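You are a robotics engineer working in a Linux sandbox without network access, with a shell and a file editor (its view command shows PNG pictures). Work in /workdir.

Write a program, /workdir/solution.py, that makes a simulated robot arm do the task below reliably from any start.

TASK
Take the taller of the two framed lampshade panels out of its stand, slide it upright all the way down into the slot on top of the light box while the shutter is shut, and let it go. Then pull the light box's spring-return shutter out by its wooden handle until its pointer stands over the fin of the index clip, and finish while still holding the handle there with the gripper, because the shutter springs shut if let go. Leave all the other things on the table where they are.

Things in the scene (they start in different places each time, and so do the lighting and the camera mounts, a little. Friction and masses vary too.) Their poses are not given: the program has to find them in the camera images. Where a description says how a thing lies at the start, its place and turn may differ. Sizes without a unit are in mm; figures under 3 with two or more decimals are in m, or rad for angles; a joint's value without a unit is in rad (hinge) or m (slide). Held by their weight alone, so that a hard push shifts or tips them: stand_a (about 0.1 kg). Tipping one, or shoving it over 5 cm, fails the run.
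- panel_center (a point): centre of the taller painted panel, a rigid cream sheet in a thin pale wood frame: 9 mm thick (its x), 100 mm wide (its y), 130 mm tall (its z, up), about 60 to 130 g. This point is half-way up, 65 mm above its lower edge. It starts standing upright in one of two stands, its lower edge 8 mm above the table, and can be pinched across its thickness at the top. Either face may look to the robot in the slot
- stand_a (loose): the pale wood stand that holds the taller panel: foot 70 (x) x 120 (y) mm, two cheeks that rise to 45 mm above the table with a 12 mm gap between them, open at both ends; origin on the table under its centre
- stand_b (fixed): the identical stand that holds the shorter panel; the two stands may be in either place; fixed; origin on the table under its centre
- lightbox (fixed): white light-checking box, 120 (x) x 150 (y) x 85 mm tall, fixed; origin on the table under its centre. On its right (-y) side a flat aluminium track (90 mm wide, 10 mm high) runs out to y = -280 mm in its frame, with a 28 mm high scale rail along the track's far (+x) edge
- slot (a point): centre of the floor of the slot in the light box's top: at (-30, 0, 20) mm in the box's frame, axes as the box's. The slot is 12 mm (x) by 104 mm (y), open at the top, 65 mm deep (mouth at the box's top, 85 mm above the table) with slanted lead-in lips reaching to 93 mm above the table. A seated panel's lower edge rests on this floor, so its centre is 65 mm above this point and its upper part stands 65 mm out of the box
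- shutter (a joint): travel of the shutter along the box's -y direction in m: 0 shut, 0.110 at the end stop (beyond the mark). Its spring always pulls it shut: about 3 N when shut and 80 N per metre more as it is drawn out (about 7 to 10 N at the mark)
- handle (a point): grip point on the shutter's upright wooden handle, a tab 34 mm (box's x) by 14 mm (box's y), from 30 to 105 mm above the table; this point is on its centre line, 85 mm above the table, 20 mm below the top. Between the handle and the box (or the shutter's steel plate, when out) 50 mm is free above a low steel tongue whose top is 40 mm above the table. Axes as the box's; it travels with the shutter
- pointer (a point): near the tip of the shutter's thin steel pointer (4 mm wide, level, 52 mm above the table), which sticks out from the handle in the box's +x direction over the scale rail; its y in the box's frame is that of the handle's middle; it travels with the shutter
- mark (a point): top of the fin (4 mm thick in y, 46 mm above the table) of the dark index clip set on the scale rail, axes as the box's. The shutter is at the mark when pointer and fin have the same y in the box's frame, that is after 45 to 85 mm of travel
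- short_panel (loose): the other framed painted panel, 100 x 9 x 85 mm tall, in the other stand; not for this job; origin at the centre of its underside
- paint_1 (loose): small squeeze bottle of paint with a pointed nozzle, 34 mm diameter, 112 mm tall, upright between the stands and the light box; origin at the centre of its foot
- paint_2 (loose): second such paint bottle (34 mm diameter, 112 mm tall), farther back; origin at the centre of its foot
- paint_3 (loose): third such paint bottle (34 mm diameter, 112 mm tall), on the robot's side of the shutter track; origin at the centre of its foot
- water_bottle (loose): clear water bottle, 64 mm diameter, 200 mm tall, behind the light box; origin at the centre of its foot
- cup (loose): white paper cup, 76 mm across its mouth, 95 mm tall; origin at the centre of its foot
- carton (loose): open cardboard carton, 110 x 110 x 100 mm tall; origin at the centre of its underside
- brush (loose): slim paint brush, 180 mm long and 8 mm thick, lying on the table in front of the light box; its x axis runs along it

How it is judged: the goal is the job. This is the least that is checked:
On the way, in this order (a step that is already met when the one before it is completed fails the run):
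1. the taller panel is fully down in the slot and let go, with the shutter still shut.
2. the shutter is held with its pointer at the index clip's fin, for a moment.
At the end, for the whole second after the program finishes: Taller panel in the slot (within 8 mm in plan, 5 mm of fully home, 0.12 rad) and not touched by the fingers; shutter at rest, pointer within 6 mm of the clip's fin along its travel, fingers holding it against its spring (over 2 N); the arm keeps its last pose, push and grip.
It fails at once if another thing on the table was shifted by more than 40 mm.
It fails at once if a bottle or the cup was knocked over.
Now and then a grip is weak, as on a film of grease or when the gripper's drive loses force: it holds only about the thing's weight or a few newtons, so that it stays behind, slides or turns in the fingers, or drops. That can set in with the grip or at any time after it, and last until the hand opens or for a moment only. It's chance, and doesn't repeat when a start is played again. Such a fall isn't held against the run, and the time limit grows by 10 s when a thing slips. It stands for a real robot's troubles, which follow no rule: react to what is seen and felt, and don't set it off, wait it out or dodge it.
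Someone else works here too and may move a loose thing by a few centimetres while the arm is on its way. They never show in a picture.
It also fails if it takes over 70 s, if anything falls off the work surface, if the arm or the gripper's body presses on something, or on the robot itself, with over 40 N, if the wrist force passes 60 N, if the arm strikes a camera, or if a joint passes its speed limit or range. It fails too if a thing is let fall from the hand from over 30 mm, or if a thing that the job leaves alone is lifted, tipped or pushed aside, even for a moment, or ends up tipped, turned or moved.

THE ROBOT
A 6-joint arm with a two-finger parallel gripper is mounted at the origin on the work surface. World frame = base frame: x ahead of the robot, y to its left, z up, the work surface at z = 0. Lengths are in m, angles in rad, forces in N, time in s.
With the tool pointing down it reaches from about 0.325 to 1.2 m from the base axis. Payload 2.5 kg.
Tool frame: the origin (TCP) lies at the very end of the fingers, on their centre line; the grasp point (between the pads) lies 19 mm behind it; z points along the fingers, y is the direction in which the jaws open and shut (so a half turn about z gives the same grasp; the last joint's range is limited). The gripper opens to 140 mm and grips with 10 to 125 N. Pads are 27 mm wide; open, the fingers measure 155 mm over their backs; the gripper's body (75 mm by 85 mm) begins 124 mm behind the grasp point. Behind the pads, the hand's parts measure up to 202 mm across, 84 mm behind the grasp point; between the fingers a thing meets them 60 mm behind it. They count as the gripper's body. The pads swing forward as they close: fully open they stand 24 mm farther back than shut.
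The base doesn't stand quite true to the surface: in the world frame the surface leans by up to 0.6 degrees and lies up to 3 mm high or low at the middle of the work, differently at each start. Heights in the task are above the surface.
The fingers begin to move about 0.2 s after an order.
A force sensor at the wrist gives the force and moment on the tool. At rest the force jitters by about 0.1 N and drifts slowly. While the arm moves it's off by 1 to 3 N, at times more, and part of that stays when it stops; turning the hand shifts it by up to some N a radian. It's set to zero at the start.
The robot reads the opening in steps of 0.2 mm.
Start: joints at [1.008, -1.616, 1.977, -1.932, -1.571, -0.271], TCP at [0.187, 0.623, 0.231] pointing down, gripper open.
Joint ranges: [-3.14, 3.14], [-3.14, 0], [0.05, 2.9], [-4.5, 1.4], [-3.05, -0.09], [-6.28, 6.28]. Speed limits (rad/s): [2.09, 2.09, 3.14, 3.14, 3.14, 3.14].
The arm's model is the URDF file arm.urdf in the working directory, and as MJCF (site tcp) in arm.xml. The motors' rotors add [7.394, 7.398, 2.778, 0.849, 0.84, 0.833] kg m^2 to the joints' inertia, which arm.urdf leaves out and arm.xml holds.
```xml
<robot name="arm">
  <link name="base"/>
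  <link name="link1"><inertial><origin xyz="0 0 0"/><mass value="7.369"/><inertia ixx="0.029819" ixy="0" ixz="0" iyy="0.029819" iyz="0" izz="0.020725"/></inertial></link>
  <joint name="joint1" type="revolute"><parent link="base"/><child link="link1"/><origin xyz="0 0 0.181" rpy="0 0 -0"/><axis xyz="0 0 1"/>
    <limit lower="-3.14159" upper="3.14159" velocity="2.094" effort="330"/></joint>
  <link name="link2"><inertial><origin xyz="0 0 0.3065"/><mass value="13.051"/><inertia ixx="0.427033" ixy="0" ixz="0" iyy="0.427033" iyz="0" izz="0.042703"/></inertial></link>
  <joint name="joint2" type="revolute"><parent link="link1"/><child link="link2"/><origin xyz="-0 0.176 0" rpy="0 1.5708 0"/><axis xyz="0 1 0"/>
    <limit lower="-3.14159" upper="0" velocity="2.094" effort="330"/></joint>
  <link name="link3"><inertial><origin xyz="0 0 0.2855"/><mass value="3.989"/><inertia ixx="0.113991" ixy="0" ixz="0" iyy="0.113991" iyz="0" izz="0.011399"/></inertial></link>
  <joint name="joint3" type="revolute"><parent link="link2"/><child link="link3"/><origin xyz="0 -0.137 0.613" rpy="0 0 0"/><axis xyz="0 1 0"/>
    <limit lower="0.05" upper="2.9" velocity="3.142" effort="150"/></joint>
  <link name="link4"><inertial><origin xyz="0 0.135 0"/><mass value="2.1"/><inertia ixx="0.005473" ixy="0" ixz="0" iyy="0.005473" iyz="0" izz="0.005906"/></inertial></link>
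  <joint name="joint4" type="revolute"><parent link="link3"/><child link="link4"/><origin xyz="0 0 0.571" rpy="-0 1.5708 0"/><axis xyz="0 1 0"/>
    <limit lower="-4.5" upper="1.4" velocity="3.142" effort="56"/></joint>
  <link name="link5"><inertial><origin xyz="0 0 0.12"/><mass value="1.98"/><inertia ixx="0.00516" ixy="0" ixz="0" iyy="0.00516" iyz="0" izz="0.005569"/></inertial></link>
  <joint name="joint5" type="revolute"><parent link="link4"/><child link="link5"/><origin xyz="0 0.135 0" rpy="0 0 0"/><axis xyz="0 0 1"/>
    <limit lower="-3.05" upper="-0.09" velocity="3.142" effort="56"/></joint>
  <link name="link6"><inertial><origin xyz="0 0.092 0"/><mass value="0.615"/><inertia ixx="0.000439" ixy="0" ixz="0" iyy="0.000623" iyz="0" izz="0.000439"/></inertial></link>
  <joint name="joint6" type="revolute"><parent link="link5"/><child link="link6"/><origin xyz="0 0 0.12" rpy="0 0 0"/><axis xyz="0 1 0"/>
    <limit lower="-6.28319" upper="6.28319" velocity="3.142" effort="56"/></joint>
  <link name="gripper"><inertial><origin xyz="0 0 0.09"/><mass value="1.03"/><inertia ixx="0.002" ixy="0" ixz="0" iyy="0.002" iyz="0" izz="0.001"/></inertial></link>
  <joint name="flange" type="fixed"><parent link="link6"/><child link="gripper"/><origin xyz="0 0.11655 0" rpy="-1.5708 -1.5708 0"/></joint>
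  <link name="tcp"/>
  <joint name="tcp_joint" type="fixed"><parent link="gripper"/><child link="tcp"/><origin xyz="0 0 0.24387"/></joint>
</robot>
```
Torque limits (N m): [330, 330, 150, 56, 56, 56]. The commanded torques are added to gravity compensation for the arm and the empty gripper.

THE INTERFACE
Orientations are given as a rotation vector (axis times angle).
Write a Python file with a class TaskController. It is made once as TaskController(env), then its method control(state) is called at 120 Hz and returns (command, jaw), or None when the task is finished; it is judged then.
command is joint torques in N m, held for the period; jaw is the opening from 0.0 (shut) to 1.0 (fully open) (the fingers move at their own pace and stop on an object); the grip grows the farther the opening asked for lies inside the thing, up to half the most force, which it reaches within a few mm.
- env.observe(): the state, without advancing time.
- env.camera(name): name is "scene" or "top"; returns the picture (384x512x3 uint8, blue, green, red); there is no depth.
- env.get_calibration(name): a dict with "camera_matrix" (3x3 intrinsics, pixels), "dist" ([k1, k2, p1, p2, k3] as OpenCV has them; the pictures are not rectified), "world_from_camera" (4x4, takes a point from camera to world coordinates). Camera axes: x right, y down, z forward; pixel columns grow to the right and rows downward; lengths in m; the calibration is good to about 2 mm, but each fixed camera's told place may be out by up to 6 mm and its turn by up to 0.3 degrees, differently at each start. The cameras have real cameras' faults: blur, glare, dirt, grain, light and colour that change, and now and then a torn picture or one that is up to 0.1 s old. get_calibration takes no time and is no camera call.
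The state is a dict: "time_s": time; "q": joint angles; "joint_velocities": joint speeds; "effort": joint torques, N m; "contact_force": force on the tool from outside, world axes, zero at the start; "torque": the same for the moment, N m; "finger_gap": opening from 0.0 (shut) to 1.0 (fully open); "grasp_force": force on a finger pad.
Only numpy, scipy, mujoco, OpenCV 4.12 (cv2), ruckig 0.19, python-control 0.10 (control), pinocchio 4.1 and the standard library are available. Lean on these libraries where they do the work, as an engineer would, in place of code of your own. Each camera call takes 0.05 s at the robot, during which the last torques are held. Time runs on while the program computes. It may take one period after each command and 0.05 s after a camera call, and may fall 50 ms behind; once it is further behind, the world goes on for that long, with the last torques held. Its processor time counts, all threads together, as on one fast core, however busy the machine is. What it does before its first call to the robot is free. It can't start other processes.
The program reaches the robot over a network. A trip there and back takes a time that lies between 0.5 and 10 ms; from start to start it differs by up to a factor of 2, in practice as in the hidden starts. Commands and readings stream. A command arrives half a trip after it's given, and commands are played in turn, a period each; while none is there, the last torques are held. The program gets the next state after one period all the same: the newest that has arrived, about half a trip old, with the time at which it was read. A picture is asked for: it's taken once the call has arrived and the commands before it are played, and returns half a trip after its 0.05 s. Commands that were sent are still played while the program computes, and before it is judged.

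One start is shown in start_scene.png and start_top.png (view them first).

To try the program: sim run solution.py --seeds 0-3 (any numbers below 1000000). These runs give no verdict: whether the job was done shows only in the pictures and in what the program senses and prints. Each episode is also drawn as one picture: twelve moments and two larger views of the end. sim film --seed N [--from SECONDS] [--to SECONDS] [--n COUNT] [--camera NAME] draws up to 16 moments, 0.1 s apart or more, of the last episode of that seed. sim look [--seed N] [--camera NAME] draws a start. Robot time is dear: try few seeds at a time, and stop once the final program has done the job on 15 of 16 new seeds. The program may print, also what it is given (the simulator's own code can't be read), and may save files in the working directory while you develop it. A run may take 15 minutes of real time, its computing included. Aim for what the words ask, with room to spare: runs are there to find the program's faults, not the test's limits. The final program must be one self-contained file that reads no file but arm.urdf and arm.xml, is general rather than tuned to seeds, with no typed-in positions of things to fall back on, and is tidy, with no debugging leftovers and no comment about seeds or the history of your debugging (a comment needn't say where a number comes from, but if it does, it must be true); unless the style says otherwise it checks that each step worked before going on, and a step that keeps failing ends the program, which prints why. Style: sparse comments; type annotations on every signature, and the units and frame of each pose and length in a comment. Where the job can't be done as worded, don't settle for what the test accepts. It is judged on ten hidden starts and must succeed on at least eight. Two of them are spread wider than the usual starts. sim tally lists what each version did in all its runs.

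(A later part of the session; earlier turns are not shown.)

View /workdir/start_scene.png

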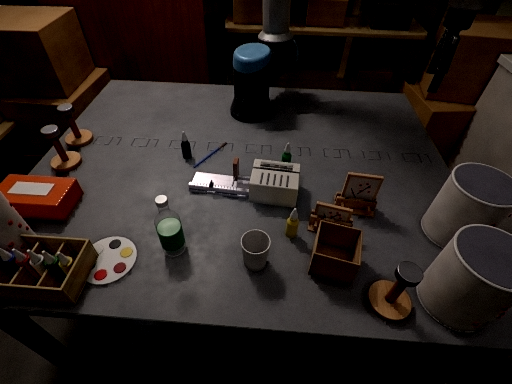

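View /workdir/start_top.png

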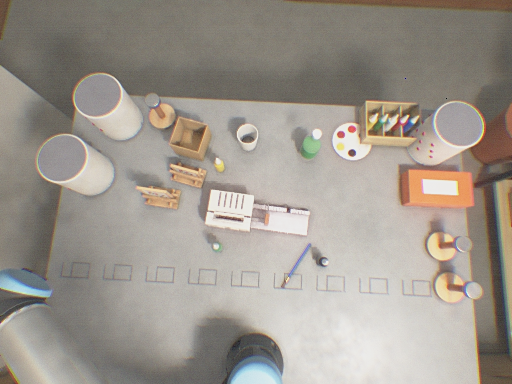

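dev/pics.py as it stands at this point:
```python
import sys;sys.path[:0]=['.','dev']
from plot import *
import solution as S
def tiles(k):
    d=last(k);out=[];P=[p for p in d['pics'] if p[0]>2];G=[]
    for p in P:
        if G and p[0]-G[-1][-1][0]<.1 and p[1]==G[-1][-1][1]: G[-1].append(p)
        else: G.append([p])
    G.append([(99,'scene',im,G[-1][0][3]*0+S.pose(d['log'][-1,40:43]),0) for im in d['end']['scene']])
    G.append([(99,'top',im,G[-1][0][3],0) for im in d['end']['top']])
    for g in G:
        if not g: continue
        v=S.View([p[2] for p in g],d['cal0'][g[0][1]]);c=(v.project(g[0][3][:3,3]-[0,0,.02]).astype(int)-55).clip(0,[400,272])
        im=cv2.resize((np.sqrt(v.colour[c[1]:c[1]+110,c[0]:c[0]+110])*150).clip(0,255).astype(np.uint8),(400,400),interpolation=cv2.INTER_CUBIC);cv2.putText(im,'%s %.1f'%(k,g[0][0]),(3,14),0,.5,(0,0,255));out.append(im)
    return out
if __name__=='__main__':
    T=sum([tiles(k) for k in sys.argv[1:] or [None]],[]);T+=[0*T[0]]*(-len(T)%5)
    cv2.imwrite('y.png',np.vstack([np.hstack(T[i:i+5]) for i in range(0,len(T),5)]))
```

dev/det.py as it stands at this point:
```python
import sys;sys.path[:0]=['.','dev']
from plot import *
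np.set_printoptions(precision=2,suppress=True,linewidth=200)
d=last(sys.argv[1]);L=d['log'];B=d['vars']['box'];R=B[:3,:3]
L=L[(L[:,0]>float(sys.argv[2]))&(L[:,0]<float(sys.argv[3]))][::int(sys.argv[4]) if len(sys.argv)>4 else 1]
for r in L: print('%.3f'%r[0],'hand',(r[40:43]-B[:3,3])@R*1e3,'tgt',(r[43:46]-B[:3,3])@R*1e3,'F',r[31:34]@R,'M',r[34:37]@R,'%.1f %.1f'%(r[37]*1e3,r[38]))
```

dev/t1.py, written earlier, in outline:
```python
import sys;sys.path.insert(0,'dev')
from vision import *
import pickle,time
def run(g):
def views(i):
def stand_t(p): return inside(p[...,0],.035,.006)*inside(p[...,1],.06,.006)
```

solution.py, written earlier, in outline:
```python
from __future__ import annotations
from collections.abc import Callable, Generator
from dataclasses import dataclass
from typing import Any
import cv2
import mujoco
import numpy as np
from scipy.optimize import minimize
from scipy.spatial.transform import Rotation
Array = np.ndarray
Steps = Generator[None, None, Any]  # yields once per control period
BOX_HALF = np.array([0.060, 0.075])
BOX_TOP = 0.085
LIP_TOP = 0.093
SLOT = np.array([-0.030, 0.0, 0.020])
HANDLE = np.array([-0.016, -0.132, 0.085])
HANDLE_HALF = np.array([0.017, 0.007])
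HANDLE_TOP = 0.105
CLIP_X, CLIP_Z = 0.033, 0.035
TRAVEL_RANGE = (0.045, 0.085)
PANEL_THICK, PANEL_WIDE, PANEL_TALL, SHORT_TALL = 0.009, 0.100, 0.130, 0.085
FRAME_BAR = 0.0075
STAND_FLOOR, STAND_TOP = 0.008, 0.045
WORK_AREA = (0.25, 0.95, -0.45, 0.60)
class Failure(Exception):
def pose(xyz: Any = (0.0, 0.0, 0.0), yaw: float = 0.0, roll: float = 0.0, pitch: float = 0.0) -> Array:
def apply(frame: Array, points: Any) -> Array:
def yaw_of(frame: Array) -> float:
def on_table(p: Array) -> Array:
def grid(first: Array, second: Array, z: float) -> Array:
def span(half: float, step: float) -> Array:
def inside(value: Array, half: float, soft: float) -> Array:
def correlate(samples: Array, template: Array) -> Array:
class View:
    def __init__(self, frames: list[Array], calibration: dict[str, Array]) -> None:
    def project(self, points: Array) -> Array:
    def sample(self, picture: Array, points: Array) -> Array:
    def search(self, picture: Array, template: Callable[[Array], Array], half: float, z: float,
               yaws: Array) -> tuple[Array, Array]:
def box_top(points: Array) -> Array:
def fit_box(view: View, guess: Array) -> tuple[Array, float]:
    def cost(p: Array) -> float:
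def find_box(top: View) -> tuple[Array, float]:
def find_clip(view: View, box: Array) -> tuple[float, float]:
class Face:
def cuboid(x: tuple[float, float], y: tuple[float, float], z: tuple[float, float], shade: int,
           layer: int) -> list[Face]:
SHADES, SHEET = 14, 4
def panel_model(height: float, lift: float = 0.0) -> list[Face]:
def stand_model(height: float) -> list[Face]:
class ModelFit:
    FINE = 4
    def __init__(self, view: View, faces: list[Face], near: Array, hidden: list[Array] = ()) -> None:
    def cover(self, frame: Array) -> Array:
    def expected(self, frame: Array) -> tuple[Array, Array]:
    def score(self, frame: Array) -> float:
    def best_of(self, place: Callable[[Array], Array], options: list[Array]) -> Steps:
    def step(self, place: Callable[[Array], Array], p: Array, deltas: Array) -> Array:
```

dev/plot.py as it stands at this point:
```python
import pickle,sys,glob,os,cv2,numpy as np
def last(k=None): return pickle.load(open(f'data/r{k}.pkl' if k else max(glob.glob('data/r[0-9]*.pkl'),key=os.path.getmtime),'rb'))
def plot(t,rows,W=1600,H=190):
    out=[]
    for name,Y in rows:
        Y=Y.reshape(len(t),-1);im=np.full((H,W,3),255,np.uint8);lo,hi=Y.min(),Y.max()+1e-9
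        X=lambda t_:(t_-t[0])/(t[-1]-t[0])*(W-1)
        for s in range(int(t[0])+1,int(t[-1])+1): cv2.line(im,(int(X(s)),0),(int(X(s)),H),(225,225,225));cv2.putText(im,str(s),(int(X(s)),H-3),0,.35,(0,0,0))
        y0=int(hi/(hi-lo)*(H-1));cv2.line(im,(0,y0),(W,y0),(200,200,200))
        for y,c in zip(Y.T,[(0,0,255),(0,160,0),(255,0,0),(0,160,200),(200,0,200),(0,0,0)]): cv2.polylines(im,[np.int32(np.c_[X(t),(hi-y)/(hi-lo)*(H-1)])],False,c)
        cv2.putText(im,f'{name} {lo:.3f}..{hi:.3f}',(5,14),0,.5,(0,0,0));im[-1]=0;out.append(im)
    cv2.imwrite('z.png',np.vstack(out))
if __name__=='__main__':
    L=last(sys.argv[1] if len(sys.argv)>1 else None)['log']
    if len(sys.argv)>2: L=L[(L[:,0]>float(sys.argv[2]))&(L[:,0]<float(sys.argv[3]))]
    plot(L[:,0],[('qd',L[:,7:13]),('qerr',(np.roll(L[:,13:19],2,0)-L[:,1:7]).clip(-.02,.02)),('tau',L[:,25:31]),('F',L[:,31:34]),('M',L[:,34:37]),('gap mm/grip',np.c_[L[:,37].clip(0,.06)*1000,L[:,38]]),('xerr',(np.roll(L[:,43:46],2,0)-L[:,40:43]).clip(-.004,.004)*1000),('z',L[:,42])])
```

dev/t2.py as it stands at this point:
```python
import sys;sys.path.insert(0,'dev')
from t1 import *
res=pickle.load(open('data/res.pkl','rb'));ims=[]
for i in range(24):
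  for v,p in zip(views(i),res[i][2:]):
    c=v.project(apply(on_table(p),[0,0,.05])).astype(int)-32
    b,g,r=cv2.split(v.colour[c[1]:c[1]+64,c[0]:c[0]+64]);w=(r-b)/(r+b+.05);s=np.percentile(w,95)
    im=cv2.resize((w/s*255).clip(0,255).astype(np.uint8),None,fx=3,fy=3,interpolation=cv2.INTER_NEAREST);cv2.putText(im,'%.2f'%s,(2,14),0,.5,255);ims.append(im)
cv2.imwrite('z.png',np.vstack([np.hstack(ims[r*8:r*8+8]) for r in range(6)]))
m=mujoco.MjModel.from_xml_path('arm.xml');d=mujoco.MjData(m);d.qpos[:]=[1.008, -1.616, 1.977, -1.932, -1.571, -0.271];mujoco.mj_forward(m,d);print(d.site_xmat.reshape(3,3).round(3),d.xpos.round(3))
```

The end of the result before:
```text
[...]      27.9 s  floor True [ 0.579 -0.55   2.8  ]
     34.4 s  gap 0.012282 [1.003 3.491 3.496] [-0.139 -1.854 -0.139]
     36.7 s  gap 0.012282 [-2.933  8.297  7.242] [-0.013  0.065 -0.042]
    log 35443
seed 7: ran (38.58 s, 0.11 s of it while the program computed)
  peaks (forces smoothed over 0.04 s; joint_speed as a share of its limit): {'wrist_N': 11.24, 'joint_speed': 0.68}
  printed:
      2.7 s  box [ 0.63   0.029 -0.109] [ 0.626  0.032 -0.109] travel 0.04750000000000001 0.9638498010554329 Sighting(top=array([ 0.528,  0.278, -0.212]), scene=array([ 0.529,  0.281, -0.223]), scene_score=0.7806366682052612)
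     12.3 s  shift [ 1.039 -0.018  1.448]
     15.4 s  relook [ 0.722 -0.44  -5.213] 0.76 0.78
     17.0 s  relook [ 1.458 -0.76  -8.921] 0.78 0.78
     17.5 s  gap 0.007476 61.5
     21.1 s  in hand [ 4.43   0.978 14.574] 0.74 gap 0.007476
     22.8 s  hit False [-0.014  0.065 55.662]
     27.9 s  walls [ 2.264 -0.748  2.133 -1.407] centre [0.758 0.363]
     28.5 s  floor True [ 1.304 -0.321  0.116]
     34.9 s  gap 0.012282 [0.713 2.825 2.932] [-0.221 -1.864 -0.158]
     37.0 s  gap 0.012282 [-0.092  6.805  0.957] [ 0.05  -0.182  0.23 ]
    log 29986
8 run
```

```bash
cd /workdir; python dev/pics.py 31691 32639 35443; python dev/det.py 31691 22.3 22.6 2; python dev/plot.py 31886 30 38
```

View /workdir/y.png

View /workdir/z.png

```text
22.308 hand [-30.02  -3.62 175.22] tgt [-30.    -3.59 175.01] F [ 0.63  0.13 -0.89] M [-0.01 -0.02  0.  ] 7.5 61.0
22.325 hand [-30.    -3.62 174.97] tgt [-30.    -3.59 174.71] F [ 0.5   0.05 -0.63] M [-0.02 -0.   -0.  ] 7.5 61.0
22.342 hand [-30.    -3.62 174.69] tgt [-30.    -3.59 174.41] F [ 0.63 -0.01 -0.76] M [-0.01  0.01 -0.01] 7.5 61.0
22.358 hand [-30.    -3.63 174.42] tgt [-30.    -3.59 174.11] F [ 0.66  0.04 -0.65] M [-0.01 -0.02 -0.  ] 7.5 61.0
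22.375 hand [-30.01  -3.62 174.14] tgt [-30.    -3.59 173.81] F [ 0.73  0.02 -0.63] M [-0.04 -0.01  0.01] 7.5 61.0
22.392 hand [-30.    -3.63 173.87] tgt [-30.    -3.59 173.51] F [ 0.77  0.06 -0.49] M [-0.04 -0.02 -0.  ] 7.5 61.0
22.408 hand [-29.97  -3.61 173.6 ] tgt [-30.    -3.59 173.21] F [0.04 0.93 2.72] M [ 0.24  0.1  -0.02] 7.5 61.4
22.425 hand [-29.86  -3.58 173.45] tgt [-30.    -3.59 172.95] F [-0.45  1.62  7.58] M [ 0.4   0.37 -0.03] 7.5 61.9
22.442 hand [-29.64  -3.54 173.43] tgt [-30.    -3.59 172.86] F [-0.08  0.02  2.9 ] M [-0.27  0.28  0.01] 7.5 61.4
22.458 hand [-29.42  -3.53 173.51] tgt [-30.    -3.59 172.86] F [ 0.19 -0.05 -1.52] M [-0.13  0.01  0.01] 7.5 61.1
22.475 hand [-29.28  -3.53 173.67] tgt [-30.    -3.56 172.92] F [ 0.54  0.04 -0.5 ] M [-0.02 -0.06  0.  ] 7.5 61.1
22.492 hand [-29.27  -3.53 173.78] tgt [-30.    -3.48 173.09] F [ 0.43 -0.17 -0.54] M [-0.07 -0.05  0.01] 7.5 61.1
22.508 hand [-29.32  -3.49 173.89] tgt [-30.    -3.33 173.41] F [ 0.51 -0.49 -1.03] M [-0.08 -0.04 -0.01] 7.5 61.1
22.525 hand [-29.42  -3.38 174.07] tgt [-30.    -3.1  173.89] F [ 0.34 -0.61 -1.64] M [-0.11 -0.02 -0.  ] 7.5 61.1
22.542 hand [-29.52  -3.18 174.4 ] tgt [-30.    -2.8  174.52] F [ 0.43 -0.48 -1.89] M [-0.1   0.    0.01] 7.5 61.1
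22.558 hand [-29.62  -2.88 174.92] tgt [-30.    -2.46 175.25] F [ 0.46 -0.61 -1.96] M [-0.1   0.    0.01] 7.5 61.1
22.575 hand [-29.72  -2.51 175.55] tgt [-30.    -2.09 176.03] F [ 0.62 -0.6  -1.64] M [-0.08  0.01  0.01] 7.5 61.1
22.592 hand [-29.8   -2.1  176.29] tgt [-30.    -1.72 176.81] F [ 0.44 -0.21 -1.44] M [-0.03  0.01 -0.  ] 7.5 61.1
```

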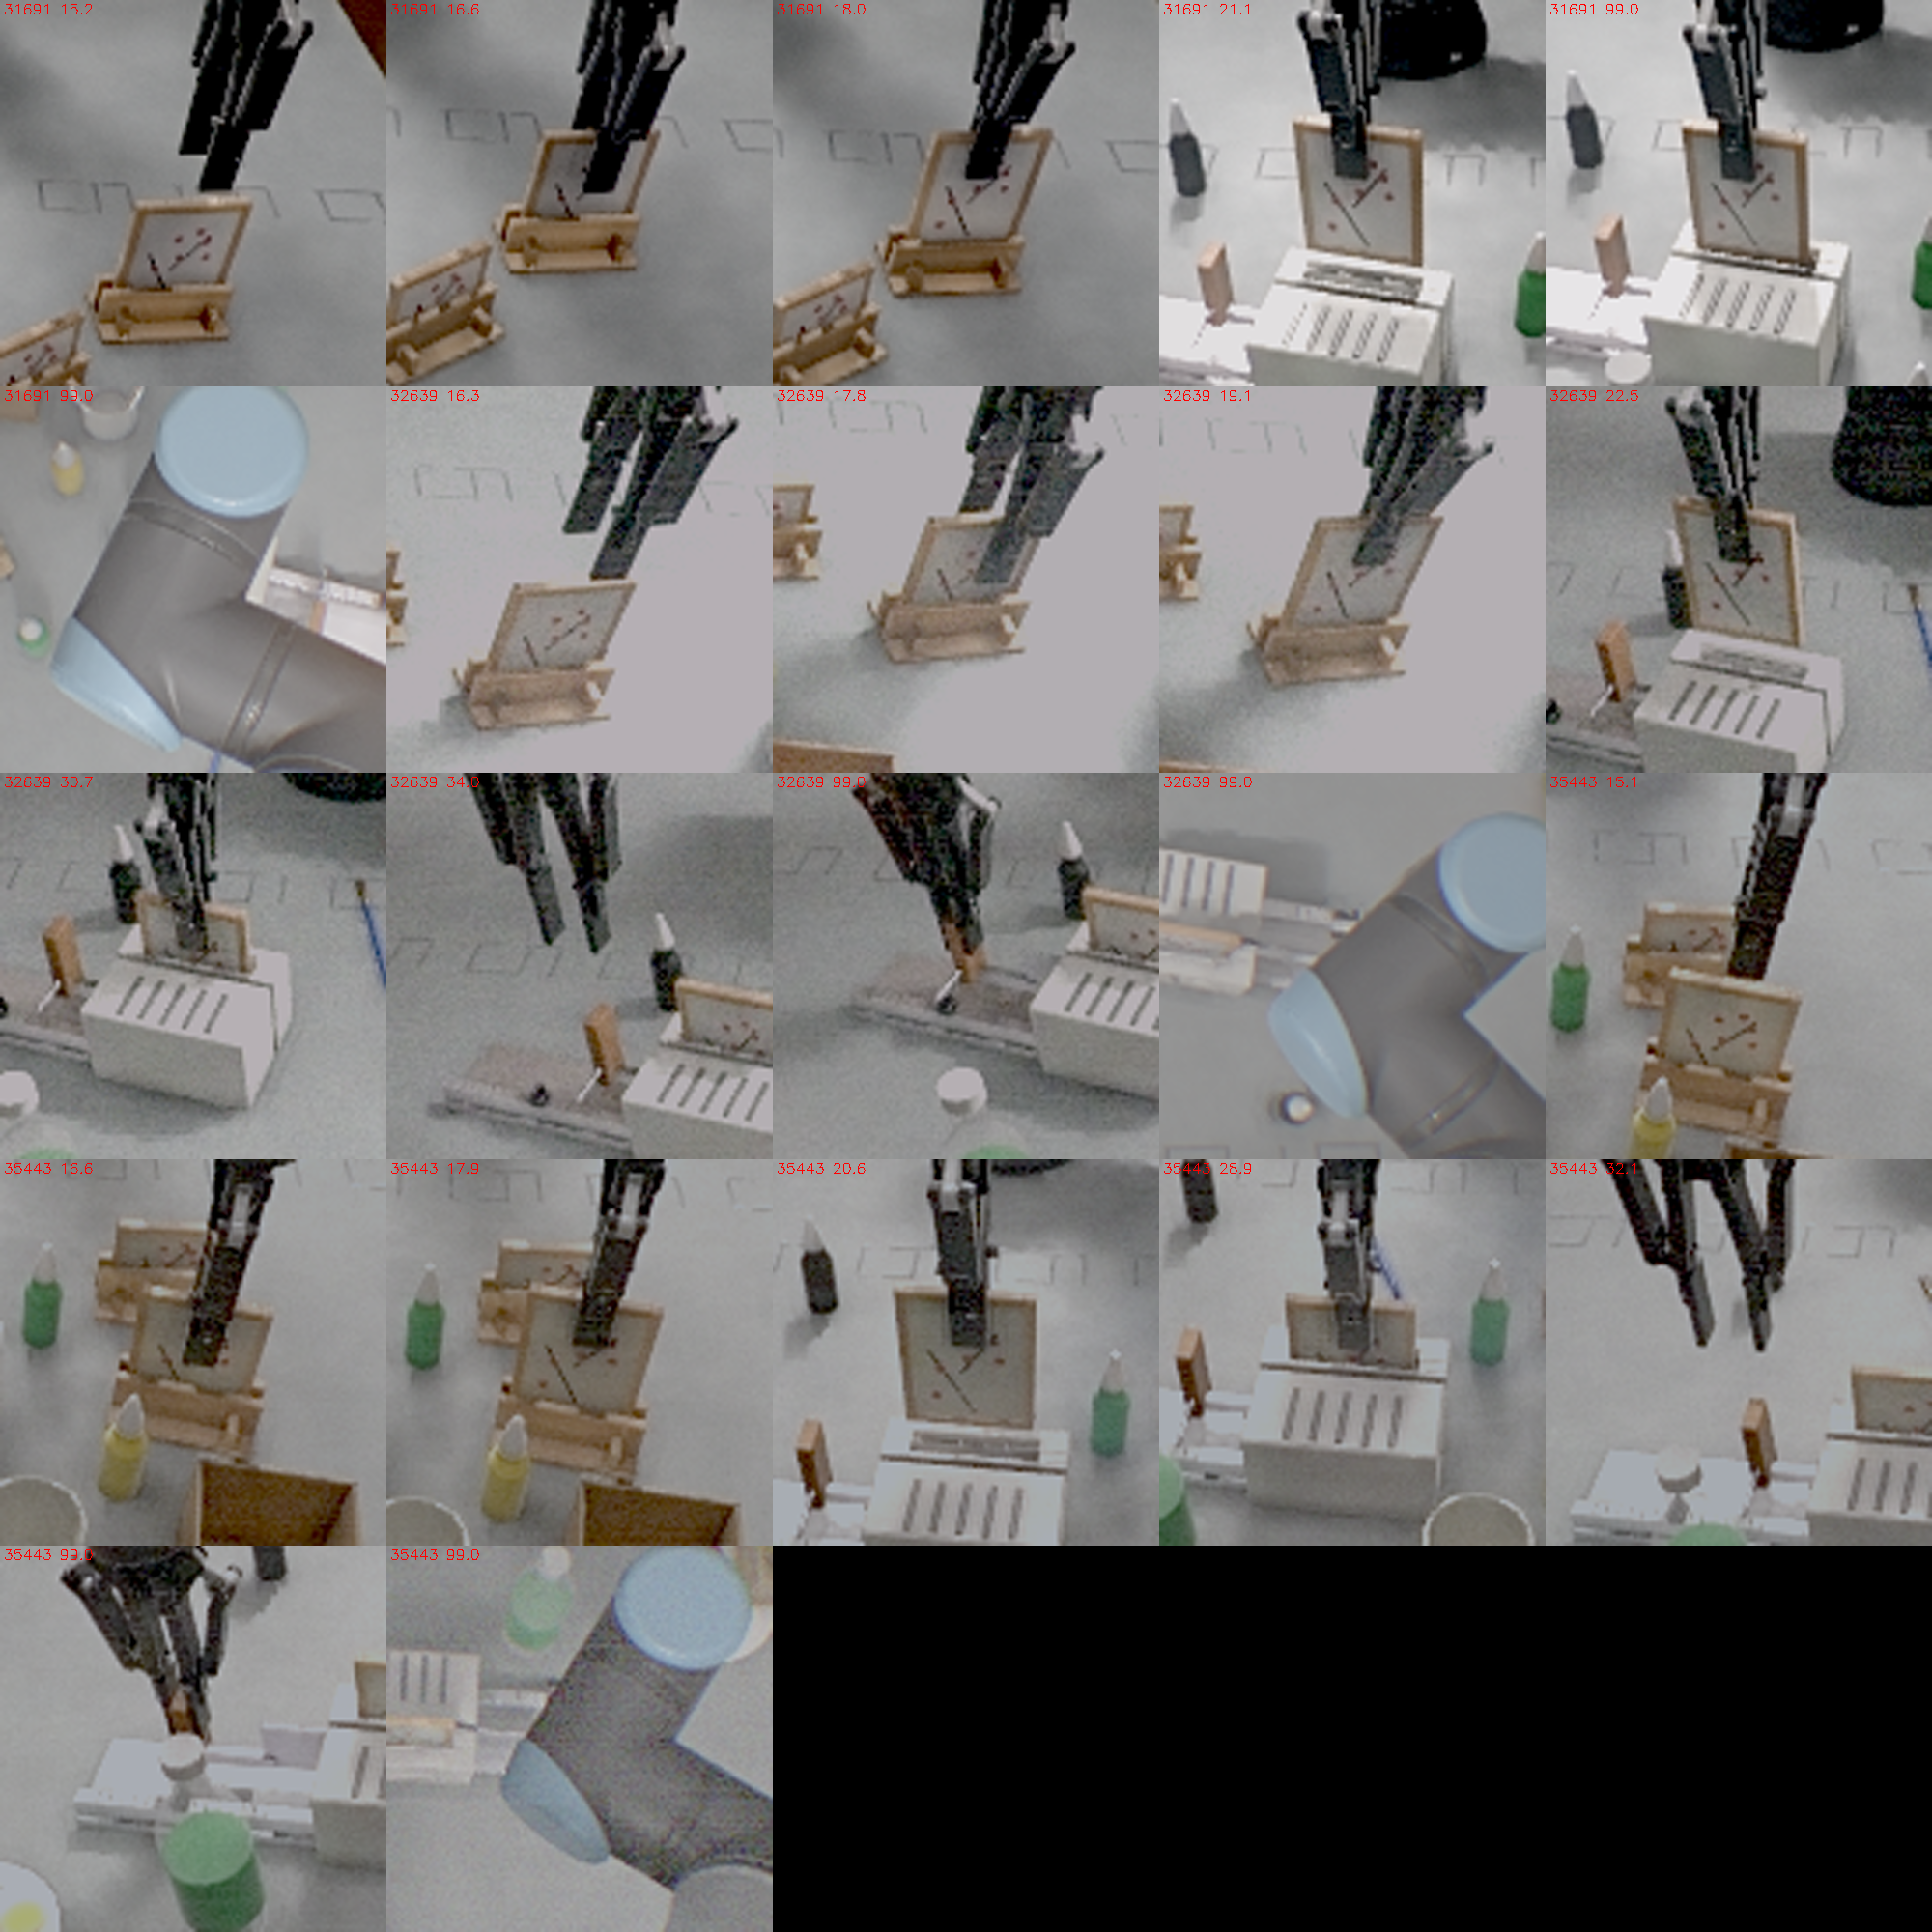

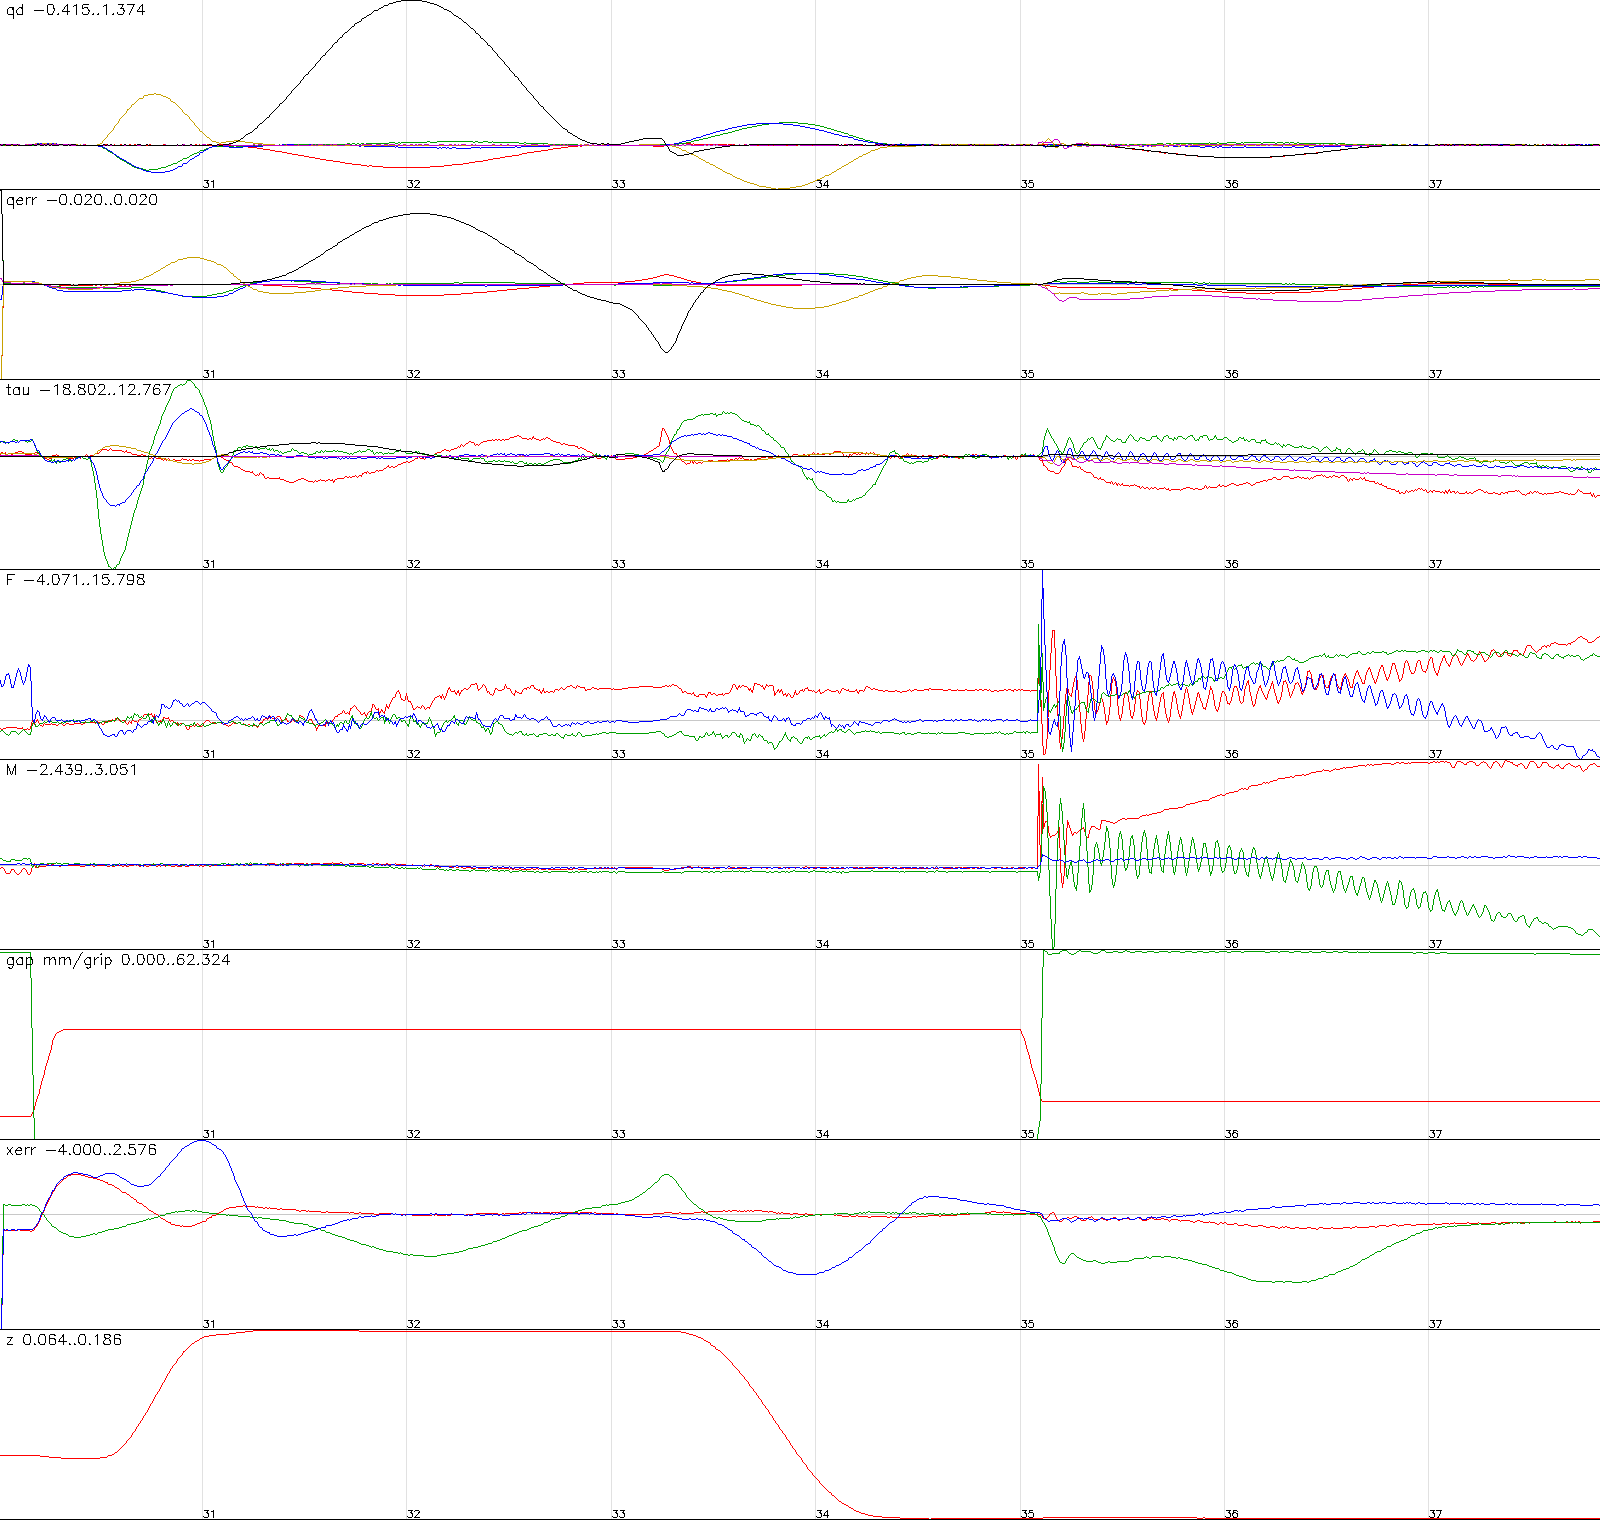

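```bash
cd /workdir; cat > dev/t5.py <<'E'
import sys;sys.path[:0]=['.','dev']
from plot import *
from solution import *
from t1 import run,views
np.set_printoptions(precision=2,suppress=True,linewidth=200)
D=[]
for f in sorted(glob.glob('data/r[0-9]*.pkl')):
    d=pickle.load(open(f,'rb'))
    if 'walls' not in d['vars']: continue
    t=[x[0] for x in d['text'] if 'in hand' in x[1]][0];P=[p for p in d['pics'] if t-.6<p[0]<t]
    v=View([p[2] for p in P],d['vars']['calibration']['scene']);v.frame=shifted(v.frame,d['vars']['shift'])
    a=Arm();a.hand=P[1][3];a.gap=P[0][4];fl=[x[1] for x in d['text'] if 'floor' in x[1]][0];fz=float(fl.strip(']').split()[-1])
    D.append((v,a,d['vars']['held'][1,3]*1e3-d['vars']['walls'][2:].mean(),(d['vars']['held'][2,3]+.088)*1e3-fz))
print('truth',np.array([x[2:] for x in D]).T)
def feat(c,k,lg):
    c=np.log(c+.1) if lg else np.sqrt(c+.02);m=c.mean(-1,keepdims=True);return (c-m+k*m).astype(np.float32)
for lg in(0,1):
 for k in(1,.5,.25,.1):
  E=[]
  for v,a,ty,tz in D:
    held=pose((0,0,-.088));pl=lambda p:a.hand@held@pose((0,p[0],p[1]),roll=p[2]);f=ModelFit(v,panel_model(.13),pl(np.zeros(3)),a.outline())
    f.colour=feat(f.colour**2-.02,k,lg);p=run(f.refine(pl,np.zeros(3),PLAN_DELTAS))*1e3;E.append(p-(ty,tz,0))
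  E=np.array(E);print(lg,k,E[:,0],'mean',E.mean(0),'sd',E.std(0))
res=pickle.load(open('data/res.pkl','rb'))
def upper(v,p):
    T=on_table(p);f=ModelFit(v,panel_model(.13,.008),T,[apply(T,[(x,y,z) for x in(-.006,.006) for y in(-.08,.08) for z in(-.03,.098)])])
    return max(f.score(on_table(p+(x,0,0))) for x in(-.003,0,.003))
for i in range(24):
    top,sc=views(i);b,b2,_,ps=res[i];sc.frame=shifted(sc.frame,(*(b-b2)[:2],0));ps=ps+(b-b2)*(1,1,0)
    S,P=top.search(top.wood,stand_foot,.08,.025,span(.9,.1));o=[]
    for k in range(4):
        j=np.unravel_index(S.argmax(),S.shape);p=P[j].copy();S[np.linalg.norm(P[...,:2]-p[:2],axis=-1)<.06]=-1
        q,s=run(fit_stand(top,.13,p,.009));q2,s2=run(fit_stand(sc,.13,q,.006));o.append((np.linalg.norm((q2-ps)[:2])<.01,s,s2,upper(sc,q2)))
    print(i,*[np.array(x) for x in sorted(o,reverse=True)])
E
OMP_NUM_THREADS=1 python dev/t5.py
```

```text
truth [[ 4.07  3.2  -0.61  1.    4.37  0.53 -2.51]
 [ 0.86  1.96 -1.81  1.5   0.48  1.8  -0.02]]
0 1 [ 0.16 -1.36 -1.63 -0.14 -1.47  0.89  0.72] mean [-0.4  -0.28  4.8 ] sd [0.99 1.65 7.31]
0 0.5 [ 0.01 -1.35 -1.46 -0.14 -1.54  0.65  0.67] mean [-0.45 -0.07  3.41] sd [0.91 1.56 7.08]
0 0.25 [-0.27 -1.2  -1.19  0.04 -1.83  0.4   0.61] mean [-0.49  0.14  1.85] sd [0.86 1.44 7.83]
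0 0.1 [-0.61 -1.04 -0.43  0.09 -1.44  0.18  0.45] mean [-0.4   0.5   2.15] sd [0.64 1.23 6.21]
1 1 [ 0.1  -1.52 -1.76 -0.26 -1.46  0.3   0.65] mean [-0.57 -0.12  2.86] sd [0.92 1.59 7.02]
1 0.5 [-0.07 -1.5  -1.71 -0.24 -1.78  0.23  0.6 ] mean [-0.64  0.06  1.18] sd [0.92 1.5  7.56]
1 0.25 [-0.39 -1.29 -1.49 -0.21 -1.78  0.21  0.57] mean [-0.63  0.25 -0.02] sd [0.84 1.41 8.22]
1 0.1 [-0.65 -1.22 -0.9  -0.2  -1.68  0.1   0.45] mean [-0.59  0.63 -0.65] sd [0.69 1.23 7.43]
0 [1.   0.93 0.48 0.3 ] [0.   0.92 0.38 0.05] [0.   0.54 0.27 0.2 ] [0.   0.46 0.28 0.04]
1 [1.   0.8  0.86 0.8 ] [ 0.    0.87  0.63 -0.01] [0.   0.5  0.37 0.52] [0.   0.42 0.37 0.05]
2 [1.   0.9  0.86 0.85] [ 0.    0.74  0.52 -0.04] [ 0.    0.44  0.1  -0.01] [0.   0.27 0.36 0.07]
3 [1.   0.92 0.87 0.85] [ 0.    0.74  0.65 -0.13] [ 0.    0.54  0.41 -0.04] [0.   0.47 0.39 0.58]
4 [1.   0.94 0.78 0.81] [ 0.    0.6   0.4  -0.02] [0.   0.54 0.37 0.41] [ 0.    0.46  0.35 -0.03]
5 [1.   0.93 0.71 0.72] [0.   0.62 0.66 0.01] [ 0.    0.38 -0.01  0.22] [ 0.    0.33  0.42 -0.06]
6 [1.   0.94 0.63 0.71] [0.   0.79 0.61 0.01] [0.   0.42 0.32 0.1 ] [ 0.    0.37  0.42 -0.19]
7 [1.   0.85 0.51 0.17] [ 0.    0.82  0.43 -0.02] [0.   0.42 0.41 0.21] [ 0.    0.27  0.4  -0.08]
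8 [1.   0.86 0.78 0.65] [ 0.    0.82  0.54 -0.07] [0.   0.48 0.17 0.4 ] [ 0.    0.43  0.39 -0.02]
9 [1.   0.94 0.78 0.78] [0.   0.73 0.49 0.03] [0.   0.48 0.35 0.02] [0.   0.42 0.44 0.1 ]
10 [1.   0.88 0.84 0.85] [0.   0.84 0.61 0.02] [0.   0.5  0.18 0.15] [ 0.    0.35  0.46 -0.12]
11 [1.   0.95 0.66 0.48] [ 0.    0.8   0.61 -0.04] [0.   0.48 0.4  0.5 ] [ 0.    0.41  0.29 -0.05]
12 [1.   0.93 0.82 0.83] [0.   0.81 0.56 0.05] [0.   0.65 0.35 0.5 ] [0.   0.44 0.32 0.03]
13 [1.   0.89 0.8  0.78] [ 0.    0.87  0.63 -0.12] [0.   0.47 0.32 0.05] [ 0.    0.32  0.45 -0.09]
14 [1.   0.89 0.57 0.57] [ 0.    0.69  0.68 -0.04] [ 0.    0.45  0.5  -0.15] [0.   0.45 0.13 0.3 ]
15 [1.   0.91 0.82 0.81] [ 0.    0.61  0.62 -0.29] [0.   0.45 0.4  0.07] [ 0.    0.43  0.56 -0.12]
16 [1.   0.92 0.82 0.86] [ 0.    0.71  0.47 -0.07] [ 0.    0.55  0.42 -0.06] [0.   0.45 0.15 0.16]
17 [1.   0.95 0.65 0.8 ] [0.   0.87 0.67 0.01] [ 0.    0.46  0.24 -0.04] [0.   0.44 0.34 0.11]
18 [1.   0.91 0.84 0.85] [0.   0.73 0.56 0.02] [0.   0.43 0.43 0.26] [ 0.    0.34  0.51 -0.16]
19 [1.   0.91 0.75 0.39] [0.   0.83 0.39 0.02] [0.   0.59 0.38 0.58] [ 0.    0.35  0.49 -0.17]
20 [1.   0.92 0.48 0.69] [0.   0.64 0.67 0.04] [0.   0.47 0.22 0.1 ] [0.   0.46 0.05 0.49]
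21 [1.   0.87 0.59 0.79] [ 0.    0.77  0.39 -0.06] [0.   0.5  0.25 0.4 ] [ 0.    0.38  0.35 -0.11]
22 [1.   0.87 0.6  0.59] [ 0.    0.73  0.65 -0.01] [0.   0.33 0.02 0.14] [ 0.    0.29 -0.11  0.08]
23 [1.   0.93 0.76 0.33] [0.   0.78 0.34 0.05] [0.   0.62 0.44 0.11] [ 0.    0.46  0.41 -0.13]
```

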